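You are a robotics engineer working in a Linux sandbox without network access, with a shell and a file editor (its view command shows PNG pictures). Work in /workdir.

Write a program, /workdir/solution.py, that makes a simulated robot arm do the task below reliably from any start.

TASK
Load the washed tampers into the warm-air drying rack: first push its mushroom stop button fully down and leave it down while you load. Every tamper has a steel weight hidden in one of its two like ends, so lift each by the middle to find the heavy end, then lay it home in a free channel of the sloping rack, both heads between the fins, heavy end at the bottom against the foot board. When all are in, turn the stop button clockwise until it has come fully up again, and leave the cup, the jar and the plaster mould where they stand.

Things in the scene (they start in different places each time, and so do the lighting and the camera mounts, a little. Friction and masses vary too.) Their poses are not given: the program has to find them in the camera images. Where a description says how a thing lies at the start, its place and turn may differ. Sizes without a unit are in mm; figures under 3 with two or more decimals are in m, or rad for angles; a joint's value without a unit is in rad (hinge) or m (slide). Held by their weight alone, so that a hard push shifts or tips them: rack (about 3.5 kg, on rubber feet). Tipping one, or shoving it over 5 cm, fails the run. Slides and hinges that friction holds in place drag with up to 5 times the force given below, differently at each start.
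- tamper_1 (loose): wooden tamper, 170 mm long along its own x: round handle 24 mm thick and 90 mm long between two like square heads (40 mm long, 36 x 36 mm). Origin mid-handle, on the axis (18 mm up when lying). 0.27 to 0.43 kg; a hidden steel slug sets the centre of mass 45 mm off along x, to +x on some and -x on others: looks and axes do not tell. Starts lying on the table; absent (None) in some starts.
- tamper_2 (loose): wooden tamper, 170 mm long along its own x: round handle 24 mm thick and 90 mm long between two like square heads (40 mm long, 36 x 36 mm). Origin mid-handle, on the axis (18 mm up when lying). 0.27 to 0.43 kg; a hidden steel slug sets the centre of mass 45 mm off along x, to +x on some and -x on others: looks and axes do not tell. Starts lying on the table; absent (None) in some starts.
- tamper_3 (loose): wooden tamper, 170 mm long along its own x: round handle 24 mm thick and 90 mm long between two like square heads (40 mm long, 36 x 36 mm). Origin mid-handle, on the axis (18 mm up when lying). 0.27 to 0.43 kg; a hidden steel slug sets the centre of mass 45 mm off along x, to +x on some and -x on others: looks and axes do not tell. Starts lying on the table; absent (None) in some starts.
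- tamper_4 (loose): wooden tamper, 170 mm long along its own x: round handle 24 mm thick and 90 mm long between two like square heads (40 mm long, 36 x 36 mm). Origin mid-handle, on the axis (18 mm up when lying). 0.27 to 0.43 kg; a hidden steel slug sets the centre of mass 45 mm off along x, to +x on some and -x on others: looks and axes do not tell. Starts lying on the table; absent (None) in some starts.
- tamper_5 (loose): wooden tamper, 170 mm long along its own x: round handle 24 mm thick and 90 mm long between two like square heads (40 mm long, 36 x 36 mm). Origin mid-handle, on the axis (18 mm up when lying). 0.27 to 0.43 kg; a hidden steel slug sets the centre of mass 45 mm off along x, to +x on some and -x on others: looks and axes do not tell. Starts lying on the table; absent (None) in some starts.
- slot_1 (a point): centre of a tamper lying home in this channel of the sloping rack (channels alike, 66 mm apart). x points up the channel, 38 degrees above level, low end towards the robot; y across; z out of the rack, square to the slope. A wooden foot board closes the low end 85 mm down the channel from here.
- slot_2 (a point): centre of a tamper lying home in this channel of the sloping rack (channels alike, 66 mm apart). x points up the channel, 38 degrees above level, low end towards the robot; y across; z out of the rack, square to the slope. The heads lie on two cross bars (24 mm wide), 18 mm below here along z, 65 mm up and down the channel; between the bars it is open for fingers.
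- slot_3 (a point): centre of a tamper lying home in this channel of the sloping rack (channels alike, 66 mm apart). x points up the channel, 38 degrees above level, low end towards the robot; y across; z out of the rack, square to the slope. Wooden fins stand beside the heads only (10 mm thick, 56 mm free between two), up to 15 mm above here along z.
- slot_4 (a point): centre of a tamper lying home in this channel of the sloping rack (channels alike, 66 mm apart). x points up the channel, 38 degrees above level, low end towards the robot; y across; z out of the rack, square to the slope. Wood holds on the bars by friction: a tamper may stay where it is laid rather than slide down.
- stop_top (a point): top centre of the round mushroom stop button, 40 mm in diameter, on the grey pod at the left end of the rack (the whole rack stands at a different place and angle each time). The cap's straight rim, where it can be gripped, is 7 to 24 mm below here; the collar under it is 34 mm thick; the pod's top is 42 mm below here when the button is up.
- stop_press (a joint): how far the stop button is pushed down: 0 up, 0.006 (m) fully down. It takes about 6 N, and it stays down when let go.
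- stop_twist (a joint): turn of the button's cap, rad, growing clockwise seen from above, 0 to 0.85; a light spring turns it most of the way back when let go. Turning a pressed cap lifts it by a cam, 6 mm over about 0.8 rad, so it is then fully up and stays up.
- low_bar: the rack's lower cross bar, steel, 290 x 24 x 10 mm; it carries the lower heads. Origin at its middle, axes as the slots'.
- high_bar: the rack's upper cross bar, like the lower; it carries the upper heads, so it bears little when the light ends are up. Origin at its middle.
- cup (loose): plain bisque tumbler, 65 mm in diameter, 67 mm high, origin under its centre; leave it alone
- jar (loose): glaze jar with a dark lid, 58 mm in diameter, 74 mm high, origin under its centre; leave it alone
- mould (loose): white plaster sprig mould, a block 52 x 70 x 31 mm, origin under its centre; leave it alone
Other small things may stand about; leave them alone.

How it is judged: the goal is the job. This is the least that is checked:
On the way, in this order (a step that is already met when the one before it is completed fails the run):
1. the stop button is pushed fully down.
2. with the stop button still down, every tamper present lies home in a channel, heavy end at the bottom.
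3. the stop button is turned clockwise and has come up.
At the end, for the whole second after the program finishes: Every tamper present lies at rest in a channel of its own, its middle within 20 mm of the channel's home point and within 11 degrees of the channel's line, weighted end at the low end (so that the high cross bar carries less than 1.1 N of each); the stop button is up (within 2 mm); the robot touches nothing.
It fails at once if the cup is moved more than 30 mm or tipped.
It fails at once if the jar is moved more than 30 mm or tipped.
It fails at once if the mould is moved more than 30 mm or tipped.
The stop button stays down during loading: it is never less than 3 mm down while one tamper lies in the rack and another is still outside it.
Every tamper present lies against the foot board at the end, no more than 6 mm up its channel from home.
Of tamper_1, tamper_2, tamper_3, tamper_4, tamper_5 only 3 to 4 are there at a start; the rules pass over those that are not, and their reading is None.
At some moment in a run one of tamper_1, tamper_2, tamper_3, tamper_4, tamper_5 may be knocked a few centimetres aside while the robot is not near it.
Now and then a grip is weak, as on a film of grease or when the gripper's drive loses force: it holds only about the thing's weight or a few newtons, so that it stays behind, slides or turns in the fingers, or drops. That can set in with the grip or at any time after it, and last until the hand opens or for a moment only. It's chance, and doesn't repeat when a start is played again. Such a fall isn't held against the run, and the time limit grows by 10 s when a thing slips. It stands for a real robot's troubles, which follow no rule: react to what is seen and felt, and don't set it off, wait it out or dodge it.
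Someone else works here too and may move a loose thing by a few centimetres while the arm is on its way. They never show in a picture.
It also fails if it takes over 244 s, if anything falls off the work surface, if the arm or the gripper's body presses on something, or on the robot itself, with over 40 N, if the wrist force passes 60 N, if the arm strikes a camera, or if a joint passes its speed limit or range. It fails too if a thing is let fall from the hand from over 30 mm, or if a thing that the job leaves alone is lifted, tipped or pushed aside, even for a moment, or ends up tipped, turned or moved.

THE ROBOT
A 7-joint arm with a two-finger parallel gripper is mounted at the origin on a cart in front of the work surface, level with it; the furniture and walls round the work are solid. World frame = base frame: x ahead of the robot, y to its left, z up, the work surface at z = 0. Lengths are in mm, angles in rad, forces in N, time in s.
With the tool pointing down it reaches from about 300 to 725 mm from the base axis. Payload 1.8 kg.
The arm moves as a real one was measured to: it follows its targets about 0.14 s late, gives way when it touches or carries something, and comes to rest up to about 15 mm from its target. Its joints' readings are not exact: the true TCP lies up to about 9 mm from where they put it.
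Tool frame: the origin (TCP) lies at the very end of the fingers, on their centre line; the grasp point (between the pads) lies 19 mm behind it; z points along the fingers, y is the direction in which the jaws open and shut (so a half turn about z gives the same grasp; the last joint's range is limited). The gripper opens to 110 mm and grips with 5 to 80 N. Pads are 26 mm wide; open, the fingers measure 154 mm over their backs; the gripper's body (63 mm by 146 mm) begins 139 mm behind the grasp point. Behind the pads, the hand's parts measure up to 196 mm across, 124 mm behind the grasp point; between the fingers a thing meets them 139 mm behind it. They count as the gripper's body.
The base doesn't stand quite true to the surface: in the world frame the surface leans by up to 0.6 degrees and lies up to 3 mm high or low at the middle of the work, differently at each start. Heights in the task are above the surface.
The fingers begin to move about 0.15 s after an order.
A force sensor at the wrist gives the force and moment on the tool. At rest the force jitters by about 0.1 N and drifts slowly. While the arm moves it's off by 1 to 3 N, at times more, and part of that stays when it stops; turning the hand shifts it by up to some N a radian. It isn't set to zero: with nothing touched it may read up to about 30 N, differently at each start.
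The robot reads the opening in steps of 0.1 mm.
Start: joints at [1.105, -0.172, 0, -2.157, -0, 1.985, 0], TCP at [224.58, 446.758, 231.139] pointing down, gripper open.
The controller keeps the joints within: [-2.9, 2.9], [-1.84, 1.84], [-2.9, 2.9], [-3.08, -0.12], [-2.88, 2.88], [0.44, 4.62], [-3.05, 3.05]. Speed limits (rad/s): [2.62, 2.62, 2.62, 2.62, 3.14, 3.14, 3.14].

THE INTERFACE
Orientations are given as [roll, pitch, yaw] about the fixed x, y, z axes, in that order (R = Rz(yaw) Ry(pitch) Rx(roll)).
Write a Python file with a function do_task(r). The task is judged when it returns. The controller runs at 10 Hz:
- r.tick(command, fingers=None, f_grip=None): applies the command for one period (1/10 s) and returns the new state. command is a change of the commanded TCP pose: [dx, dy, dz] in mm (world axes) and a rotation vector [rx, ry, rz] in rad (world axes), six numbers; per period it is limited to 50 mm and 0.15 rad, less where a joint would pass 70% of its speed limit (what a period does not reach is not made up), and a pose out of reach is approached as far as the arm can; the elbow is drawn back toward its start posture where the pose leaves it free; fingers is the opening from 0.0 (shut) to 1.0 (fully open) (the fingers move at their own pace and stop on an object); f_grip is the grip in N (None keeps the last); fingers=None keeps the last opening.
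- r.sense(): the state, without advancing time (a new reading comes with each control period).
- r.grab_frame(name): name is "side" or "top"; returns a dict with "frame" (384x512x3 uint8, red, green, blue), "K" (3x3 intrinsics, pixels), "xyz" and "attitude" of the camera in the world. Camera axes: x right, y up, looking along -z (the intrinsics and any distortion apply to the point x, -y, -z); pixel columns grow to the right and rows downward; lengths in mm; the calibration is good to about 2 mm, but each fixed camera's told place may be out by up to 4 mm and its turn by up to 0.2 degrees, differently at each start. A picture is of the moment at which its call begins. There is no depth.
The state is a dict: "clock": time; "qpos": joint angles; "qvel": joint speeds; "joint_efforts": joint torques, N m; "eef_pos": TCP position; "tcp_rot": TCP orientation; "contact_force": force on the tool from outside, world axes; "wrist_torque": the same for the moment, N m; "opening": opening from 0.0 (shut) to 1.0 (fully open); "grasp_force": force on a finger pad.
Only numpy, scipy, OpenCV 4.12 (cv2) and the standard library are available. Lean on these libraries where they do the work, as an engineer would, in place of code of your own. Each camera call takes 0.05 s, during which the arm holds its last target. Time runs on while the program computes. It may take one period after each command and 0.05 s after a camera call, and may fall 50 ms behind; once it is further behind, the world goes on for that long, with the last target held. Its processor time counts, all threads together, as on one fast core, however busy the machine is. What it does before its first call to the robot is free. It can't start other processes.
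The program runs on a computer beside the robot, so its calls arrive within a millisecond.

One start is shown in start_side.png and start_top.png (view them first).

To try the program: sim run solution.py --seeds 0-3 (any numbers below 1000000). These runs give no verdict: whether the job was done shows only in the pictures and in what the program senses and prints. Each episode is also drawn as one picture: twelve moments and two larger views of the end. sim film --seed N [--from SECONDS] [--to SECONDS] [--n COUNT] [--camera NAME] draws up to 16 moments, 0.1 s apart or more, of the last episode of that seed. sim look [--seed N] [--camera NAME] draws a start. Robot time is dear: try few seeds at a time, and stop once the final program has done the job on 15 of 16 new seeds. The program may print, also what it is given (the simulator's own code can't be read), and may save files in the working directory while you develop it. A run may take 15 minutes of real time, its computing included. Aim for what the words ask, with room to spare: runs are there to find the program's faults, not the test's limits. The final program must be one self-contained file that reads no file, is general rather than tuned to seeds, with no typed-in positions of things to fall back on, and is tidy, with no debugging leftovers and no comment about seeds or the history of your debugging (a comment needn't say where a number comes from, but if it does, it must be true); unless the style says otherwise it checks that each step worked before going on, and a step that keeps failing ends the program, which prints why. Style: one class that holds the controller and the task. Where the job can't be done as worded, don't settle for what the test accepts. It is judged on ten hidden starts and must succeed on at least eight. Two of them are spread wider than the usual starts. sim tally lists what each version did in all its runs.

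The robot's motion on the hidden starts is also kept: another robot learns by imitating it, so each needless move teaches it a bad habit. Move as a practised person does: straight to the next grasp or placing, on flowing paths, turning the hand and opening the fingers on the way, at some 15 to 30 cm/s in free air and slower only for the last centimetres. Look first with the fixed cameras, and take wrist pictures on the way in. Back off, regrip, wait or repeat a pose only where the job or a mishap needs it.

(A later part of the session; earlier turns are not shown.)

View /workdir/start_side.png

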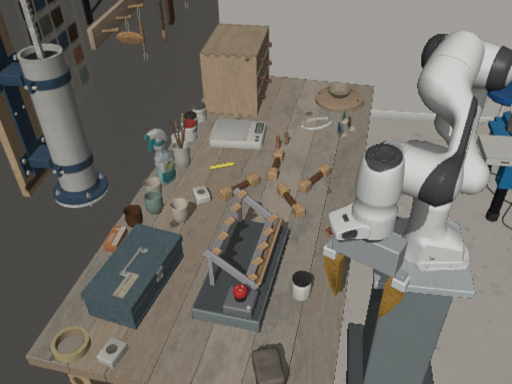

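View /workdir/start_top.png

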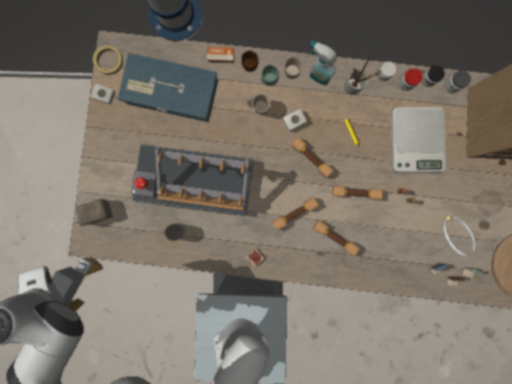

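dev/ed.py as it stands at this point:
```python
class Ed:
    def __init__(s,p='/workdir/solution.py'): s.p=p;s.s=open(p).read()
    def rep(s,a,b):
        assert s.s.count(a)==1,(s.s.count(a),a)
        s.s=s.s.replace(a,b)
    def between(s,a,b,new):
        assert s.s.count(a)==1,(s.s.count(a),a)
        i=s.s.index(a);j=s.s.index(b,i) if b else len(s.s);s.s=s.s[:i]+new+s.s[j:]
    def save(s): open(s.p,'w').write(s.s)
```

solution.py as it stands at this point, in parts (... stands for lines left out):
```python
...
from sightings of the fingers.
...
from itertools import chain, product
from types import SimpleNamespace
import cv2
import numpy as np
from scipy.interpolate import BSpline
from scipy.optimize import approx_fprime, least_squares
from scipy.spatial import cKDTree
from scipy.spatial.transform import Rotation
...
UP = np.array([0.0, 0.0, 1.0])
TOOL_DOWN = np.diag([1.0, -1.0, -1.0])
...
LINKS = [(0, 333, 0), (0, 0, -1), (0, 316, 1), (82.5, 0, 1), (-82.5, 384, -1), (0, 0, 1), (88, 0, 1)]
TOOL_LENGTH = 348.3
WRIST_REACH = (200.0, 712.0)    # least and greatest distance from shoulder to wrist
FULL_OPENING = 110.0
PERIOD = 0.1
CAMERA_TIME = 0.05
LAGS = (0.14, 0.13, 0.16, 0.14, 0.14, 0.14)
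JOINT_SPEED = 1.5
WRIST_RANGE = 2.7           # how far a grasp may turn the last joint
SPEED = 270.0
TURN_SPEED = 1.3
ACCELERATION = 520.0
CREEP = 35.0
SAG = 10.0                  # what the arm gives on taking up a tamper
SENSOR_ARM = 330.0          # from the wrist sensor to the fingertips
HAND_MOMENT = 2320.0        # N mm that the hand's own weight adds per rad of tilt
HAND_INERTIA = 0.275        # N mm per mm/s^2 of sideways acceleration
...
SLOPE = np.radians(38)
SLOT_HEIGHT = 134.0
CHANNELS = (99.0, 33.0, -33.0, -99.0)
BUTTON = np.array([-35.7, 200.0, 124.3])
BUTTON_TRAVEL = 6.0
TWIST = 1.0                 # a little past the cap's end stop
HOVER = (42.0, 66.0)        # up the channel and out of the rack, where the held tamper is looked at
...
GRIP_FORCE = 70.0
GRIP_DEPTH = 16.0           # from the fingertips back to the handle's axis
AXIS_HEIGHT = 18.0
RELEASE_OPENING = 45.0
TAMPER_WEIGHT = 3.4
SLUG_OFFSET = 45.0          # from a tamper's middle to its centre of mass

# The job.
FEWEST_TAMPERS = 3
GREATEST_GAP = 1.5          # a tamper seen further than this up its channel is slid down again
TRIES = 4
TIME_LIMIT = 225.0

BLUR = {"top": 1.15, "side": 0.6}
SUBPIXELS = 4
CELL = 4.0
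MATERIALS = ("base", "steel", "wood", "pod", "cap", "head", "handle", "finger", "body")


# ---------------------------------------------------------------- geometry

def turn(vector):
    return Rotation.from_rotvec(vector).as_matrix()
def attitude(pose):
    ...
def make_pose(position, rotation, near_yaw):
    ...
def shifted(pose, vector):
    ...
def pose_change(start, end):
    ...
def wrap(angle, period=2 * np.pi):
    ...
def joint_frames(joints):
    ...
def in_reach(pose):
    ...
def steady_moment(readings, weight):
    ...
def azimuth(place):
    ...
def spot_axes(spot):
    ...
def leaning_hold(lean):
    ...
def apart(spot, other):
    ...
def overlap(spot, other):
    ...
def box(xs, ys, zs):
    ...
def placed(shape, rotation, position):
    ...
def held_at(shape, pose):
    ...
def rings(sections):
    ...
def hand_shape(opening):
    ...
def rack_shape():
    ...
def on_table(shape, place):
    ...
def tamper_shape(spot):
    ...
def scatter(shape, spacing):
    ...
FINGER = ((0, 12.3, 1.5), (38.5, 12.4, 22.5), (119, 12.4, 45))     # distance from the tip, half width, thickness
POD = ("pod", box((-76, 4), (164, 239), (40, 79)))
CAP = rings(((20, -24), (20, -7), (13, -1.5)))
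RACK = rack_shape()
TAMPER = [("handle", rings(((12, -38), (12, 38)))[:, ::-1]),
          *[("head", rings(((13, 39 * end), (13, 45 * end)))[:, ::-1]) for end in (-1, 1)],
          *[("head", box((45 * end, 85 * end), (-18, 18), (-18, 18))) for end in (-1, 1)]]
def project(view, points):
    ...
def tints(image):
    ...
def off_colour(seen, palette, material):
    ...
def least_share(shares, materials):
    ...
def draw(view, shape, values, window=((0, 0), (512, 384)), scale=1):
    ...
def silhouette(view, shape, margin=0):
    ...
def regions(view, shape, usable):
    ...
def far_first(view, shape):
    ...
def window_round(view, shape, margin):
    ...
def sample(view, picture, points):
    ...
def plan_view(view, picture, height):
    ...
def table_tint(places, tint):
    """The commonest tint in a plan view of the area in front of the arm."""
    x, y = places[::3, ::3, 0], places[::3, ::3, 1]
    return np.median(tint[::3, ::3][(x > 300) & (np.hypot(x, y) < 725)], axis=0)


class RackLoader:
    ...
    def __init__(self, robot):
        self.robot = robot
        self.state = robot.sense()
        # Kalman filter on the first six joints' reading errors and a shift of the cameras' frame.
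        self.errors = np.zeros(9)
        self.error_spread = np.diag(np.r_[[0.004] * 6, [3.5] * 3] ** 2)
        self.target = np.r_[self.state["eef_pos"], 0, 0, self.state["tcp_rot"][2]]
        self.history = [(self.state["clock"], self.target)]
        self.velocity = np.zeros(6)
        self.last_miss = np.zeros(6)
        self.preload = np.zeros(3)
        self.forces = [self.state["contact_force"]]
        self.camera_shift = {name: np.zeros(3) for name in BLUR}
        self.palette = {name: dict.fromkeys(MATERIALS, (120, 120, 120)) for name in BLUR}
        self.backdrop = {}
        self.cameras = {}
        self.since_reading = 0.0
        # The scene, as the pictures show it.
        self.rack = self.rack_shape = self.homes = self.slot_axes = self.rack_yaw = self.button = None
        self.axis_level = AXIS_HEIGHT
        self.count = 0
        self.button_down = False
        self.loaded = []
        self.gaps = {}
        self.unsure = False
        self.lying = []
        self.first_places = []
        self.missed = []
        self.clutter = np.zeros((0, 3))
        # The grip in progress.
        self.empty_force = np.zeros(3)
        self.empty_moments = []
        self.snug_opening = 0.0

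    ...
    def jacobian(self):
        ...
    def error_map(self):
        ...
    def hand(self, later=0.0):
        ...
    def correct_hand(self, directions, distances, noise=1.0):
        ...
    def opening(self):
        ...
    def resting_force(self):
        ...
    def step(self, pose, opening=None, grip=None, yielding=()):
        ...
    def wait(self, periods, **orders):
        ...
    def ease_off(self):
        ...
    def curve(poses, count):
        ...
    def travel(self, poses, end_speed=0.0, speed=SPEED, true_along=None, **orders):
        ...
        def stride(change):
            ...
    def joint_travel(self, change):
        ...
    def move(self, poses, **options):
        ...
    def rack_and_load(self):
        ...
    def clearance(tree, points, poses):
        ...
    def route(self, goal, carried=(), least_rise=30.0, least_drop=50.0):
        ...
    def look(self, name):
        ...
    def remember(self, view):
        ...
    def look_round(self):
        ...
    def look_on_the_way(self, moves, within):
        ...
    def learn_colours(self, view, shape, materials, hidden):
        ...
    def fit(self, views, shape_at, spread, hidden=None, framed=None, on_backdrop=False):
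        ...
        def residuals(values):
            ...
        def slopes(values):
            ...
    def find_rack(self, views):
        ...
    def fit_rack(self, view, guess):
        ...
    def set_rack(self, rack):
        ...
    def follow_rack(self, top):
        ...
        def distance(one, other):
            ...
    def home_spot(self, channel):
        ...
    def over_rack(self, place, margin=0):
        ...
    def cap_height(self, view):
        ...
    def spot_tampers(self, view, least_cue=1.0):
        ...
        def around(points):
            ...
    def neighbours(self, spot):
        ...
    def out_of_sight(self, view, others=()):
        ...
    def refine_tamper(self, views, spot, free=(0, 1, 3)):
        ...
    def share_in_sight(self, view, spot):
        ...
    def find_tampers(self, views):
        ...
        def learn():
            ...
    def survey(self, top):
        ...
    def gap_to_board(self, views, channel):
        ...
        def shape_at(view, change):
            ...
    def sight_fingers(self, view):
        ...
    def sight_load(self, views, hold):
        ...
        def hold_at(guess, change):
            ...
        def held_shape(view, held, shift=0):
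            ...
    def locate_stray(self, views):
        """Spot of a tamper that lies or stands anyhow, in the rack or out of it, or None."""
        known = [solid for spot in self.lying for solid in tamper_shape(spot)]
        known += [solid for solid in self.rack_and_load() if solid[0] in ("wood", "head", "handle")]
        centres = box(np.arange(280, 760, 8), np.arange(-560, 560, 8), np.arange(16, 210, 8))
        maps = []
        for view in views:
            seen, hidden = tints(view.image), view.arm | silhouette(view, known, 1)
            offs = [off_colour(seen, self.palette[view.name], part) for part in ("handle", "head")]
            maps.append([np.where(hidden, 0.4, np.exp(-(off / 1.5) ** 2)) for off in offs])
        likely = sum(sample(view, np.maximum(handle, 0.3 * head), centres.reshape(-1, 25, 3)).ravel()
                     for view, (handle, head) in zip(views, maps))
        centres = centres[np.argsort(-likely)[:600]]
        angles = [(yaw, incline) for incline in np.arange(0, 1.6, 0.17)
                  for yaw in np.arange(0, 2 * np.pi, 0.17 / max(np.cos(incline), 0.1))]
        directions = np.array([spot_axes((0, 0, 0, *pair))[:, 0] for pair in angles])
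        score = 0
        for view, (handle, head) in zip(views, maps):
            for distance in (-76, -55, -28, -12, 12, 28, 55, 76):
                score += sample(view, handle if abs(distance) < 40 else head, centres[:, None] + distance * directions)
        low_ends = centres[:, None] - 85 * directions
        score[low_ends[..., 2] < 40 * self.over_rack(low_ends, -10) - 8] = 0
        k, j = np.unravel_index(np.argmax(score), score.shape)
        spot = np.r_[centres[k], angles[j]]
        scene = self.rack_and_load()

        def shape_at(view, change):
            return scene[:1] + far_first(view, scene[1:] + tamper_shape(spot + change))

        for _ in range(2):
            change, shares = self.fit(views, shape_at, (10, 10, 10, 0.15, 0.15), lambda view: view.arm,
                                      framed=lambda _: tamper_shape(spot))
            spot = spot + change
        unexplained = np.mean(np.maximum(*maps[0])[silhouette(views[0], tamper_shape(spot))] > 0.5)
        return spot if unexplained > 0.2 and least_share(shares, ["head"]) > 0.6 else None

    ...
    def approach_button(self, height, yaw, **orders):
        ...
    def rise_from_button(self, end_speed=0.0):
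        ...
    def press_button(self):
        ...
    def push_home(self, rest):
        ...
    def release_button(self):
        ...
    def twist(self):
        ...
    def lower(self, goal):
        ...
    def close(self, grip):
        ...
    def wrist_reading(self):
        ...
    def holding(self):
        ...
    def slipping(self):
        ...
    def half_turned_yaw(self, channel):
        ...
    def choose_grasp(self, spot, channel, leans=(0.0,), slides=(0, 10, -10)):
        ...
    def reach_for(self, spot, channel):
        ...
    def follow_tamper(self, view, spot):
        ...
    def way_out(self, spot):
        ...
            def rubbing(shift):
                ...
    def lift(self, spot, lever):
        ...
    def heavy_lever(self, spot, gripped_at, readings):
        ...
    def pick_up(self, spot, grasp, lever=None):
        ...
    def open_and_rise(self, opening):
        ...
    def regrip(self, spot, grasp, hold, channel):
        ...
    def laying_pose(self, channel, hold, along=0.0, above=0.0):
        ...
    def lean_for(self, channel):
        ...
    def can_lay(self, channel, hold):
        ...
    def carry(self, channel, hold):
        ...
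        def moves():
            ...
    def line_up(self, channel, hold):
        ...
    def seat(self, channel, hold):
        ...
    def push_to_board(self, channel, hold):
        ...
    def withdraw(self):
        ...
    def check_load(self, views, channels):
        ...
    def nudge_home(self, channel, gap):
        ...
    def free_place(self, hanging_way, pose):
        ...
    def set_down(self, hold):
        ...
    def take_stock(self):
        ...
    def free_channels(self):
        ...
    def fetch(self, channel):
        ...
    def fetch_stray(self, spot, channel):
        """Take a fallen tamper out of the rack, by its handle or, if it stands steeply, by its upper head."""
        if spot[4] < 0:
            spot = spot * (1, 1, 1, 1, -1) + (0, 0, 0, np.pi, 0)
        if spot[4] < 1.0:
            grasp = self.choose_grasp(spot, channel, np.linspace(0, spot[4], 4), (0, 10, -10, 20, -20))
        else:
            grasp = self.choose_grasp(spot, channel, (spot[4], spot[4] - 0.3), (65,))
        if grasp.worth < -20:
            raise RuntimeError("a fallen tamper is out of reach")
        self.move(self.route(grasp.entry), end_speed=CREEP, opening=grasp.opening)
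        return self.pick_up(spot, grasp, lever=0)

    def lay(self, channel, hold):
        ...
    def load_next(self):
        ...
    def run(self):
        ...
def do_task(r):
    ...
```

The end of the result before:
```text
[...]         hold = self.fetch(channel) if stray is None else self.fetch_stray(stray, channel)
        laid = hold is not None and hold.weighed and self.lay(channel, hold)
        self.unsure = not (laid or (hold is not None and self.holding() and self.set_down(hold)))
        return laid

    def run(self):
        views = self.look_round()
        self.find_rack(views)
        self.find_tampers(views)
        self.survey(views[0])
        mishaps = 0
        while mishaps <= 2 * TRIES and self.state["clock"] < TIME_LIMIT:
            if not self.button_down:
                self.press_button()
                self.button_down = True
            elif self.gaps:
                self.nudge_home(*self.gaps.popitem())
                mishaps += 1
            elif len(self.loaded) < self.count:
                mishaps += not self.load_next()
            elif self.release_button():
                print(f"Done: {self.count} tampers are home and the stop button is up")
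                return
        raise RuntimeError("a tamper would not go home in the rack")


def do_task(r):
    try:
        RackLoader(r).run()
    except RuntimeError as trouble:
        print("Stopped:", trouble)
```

```bash
cd /workdir/dev; python3 - <<'E'
from ed import Ed
e=Ed()
e.rep('''BLUR = {"top": 1.15, "side": 0.6}
SUBPIXELS = 4
CELL = 4.0
''','''# Pictures.
BLUR = {"top": 1.15, "side": 0.6}   # of each lens, in pixels
SUBPIXELS = 4
CELL = 4.0                  # grid of a plan view
''')
e.rep('''        self.loaded = []
        self.gaps = {}
        self.unsure = False
        self.lying = []
        self.first_places = []
        self.missed = []
''','''        self.loaded = []            # channels that hold a tamper
        self.gaps = {}              # channels whose tamper lies short of the board, and by how much
        self.unsure = False         # whether a mishap calls for a fresh look at everything
        self.lying = []             # spots of the tampers on the table
        self.first_places = []
        self.missed = []            # spots at which a tamper was not seen on the way to it
''')
e.rep('''"""Spot of a tamper that lies or stands anyhow, in the rack or out of it, or None."""''','''"""Spot of an unaccounted tamper, lying or standing at any angle, in the rack or out of it; or None."""''')
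e.rep('''"""Take a fallen tamper out of the rack, by its handle''','''"""Pick up a fallen tamper by its handle''')
e.rep('''"""The commonest tint in''','''"""The median tint in''')
e.save()
E
cd ..; awk 'length>120{print FNR": "length}' solution.py; md5sum solution.py; sim run solution.py --seeds 200-203
```

```text
3206e326745a8f2cfca99e9a71ca169a  solution.py
seed 200: ran (42.22 s, 0.42 s of it while the program computed)
  peaks (forces smoothed over 0.04 s; joint_speed as a share of its limit): {'wrist_N': 22.98, 'joint_speed': 0.55}
  printed:
    Done: 3 tampers are home and the stop button is up
seed 201: ran (43.78 s, 0.38 s of it while the program computed)
  peaks (forces smoothed over 0.04 s; joint_speed as a share of its limit): {'wrist_N': 22.35, 'joint_speed': 0.56}; upsets: ['tamper_3 knocked at 15.1 s']
  printed:
    Done: 3 tampers are home and the stop button is up
seed 202: ran (51.53 s, 0.57 s of it while the program computed)
  peaks (forces smoothed over 0.04 s; joint_speed as a share of its limit): {'wrist_N': 28.45, 'joint_speed': 0.47}; upsets: ['tamper_1 knocked at 30.2 s']
  printed:
    Done: 4 tampers are home and the stop button is up
seed 203: ran (42.09 s, 0.44 s of it while the program computed)
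  peaks (forces smoothed over 0.04 s; joint_speed as a share of its limit): {'wrist_N': 21.44, 'joint_speed': 0.63}; upsets: ['tamper_1 was moved 23 mm at 6.4 s', 'tamper_4 knocked at 12.8 s']
  printed:
    Done: 3 tampers are home and the stop button is up
seed 200 drawn, picture: /workdir/pics/film_85_200.png
seed 201 drawn, picture: /workdir/pics/film_85_201.png
seed 202 drawn, picture: /workdir/pics/film_85_202.png
seed 203 drawn, picture: /workdir/pics/film_85_203.png
4 run
```

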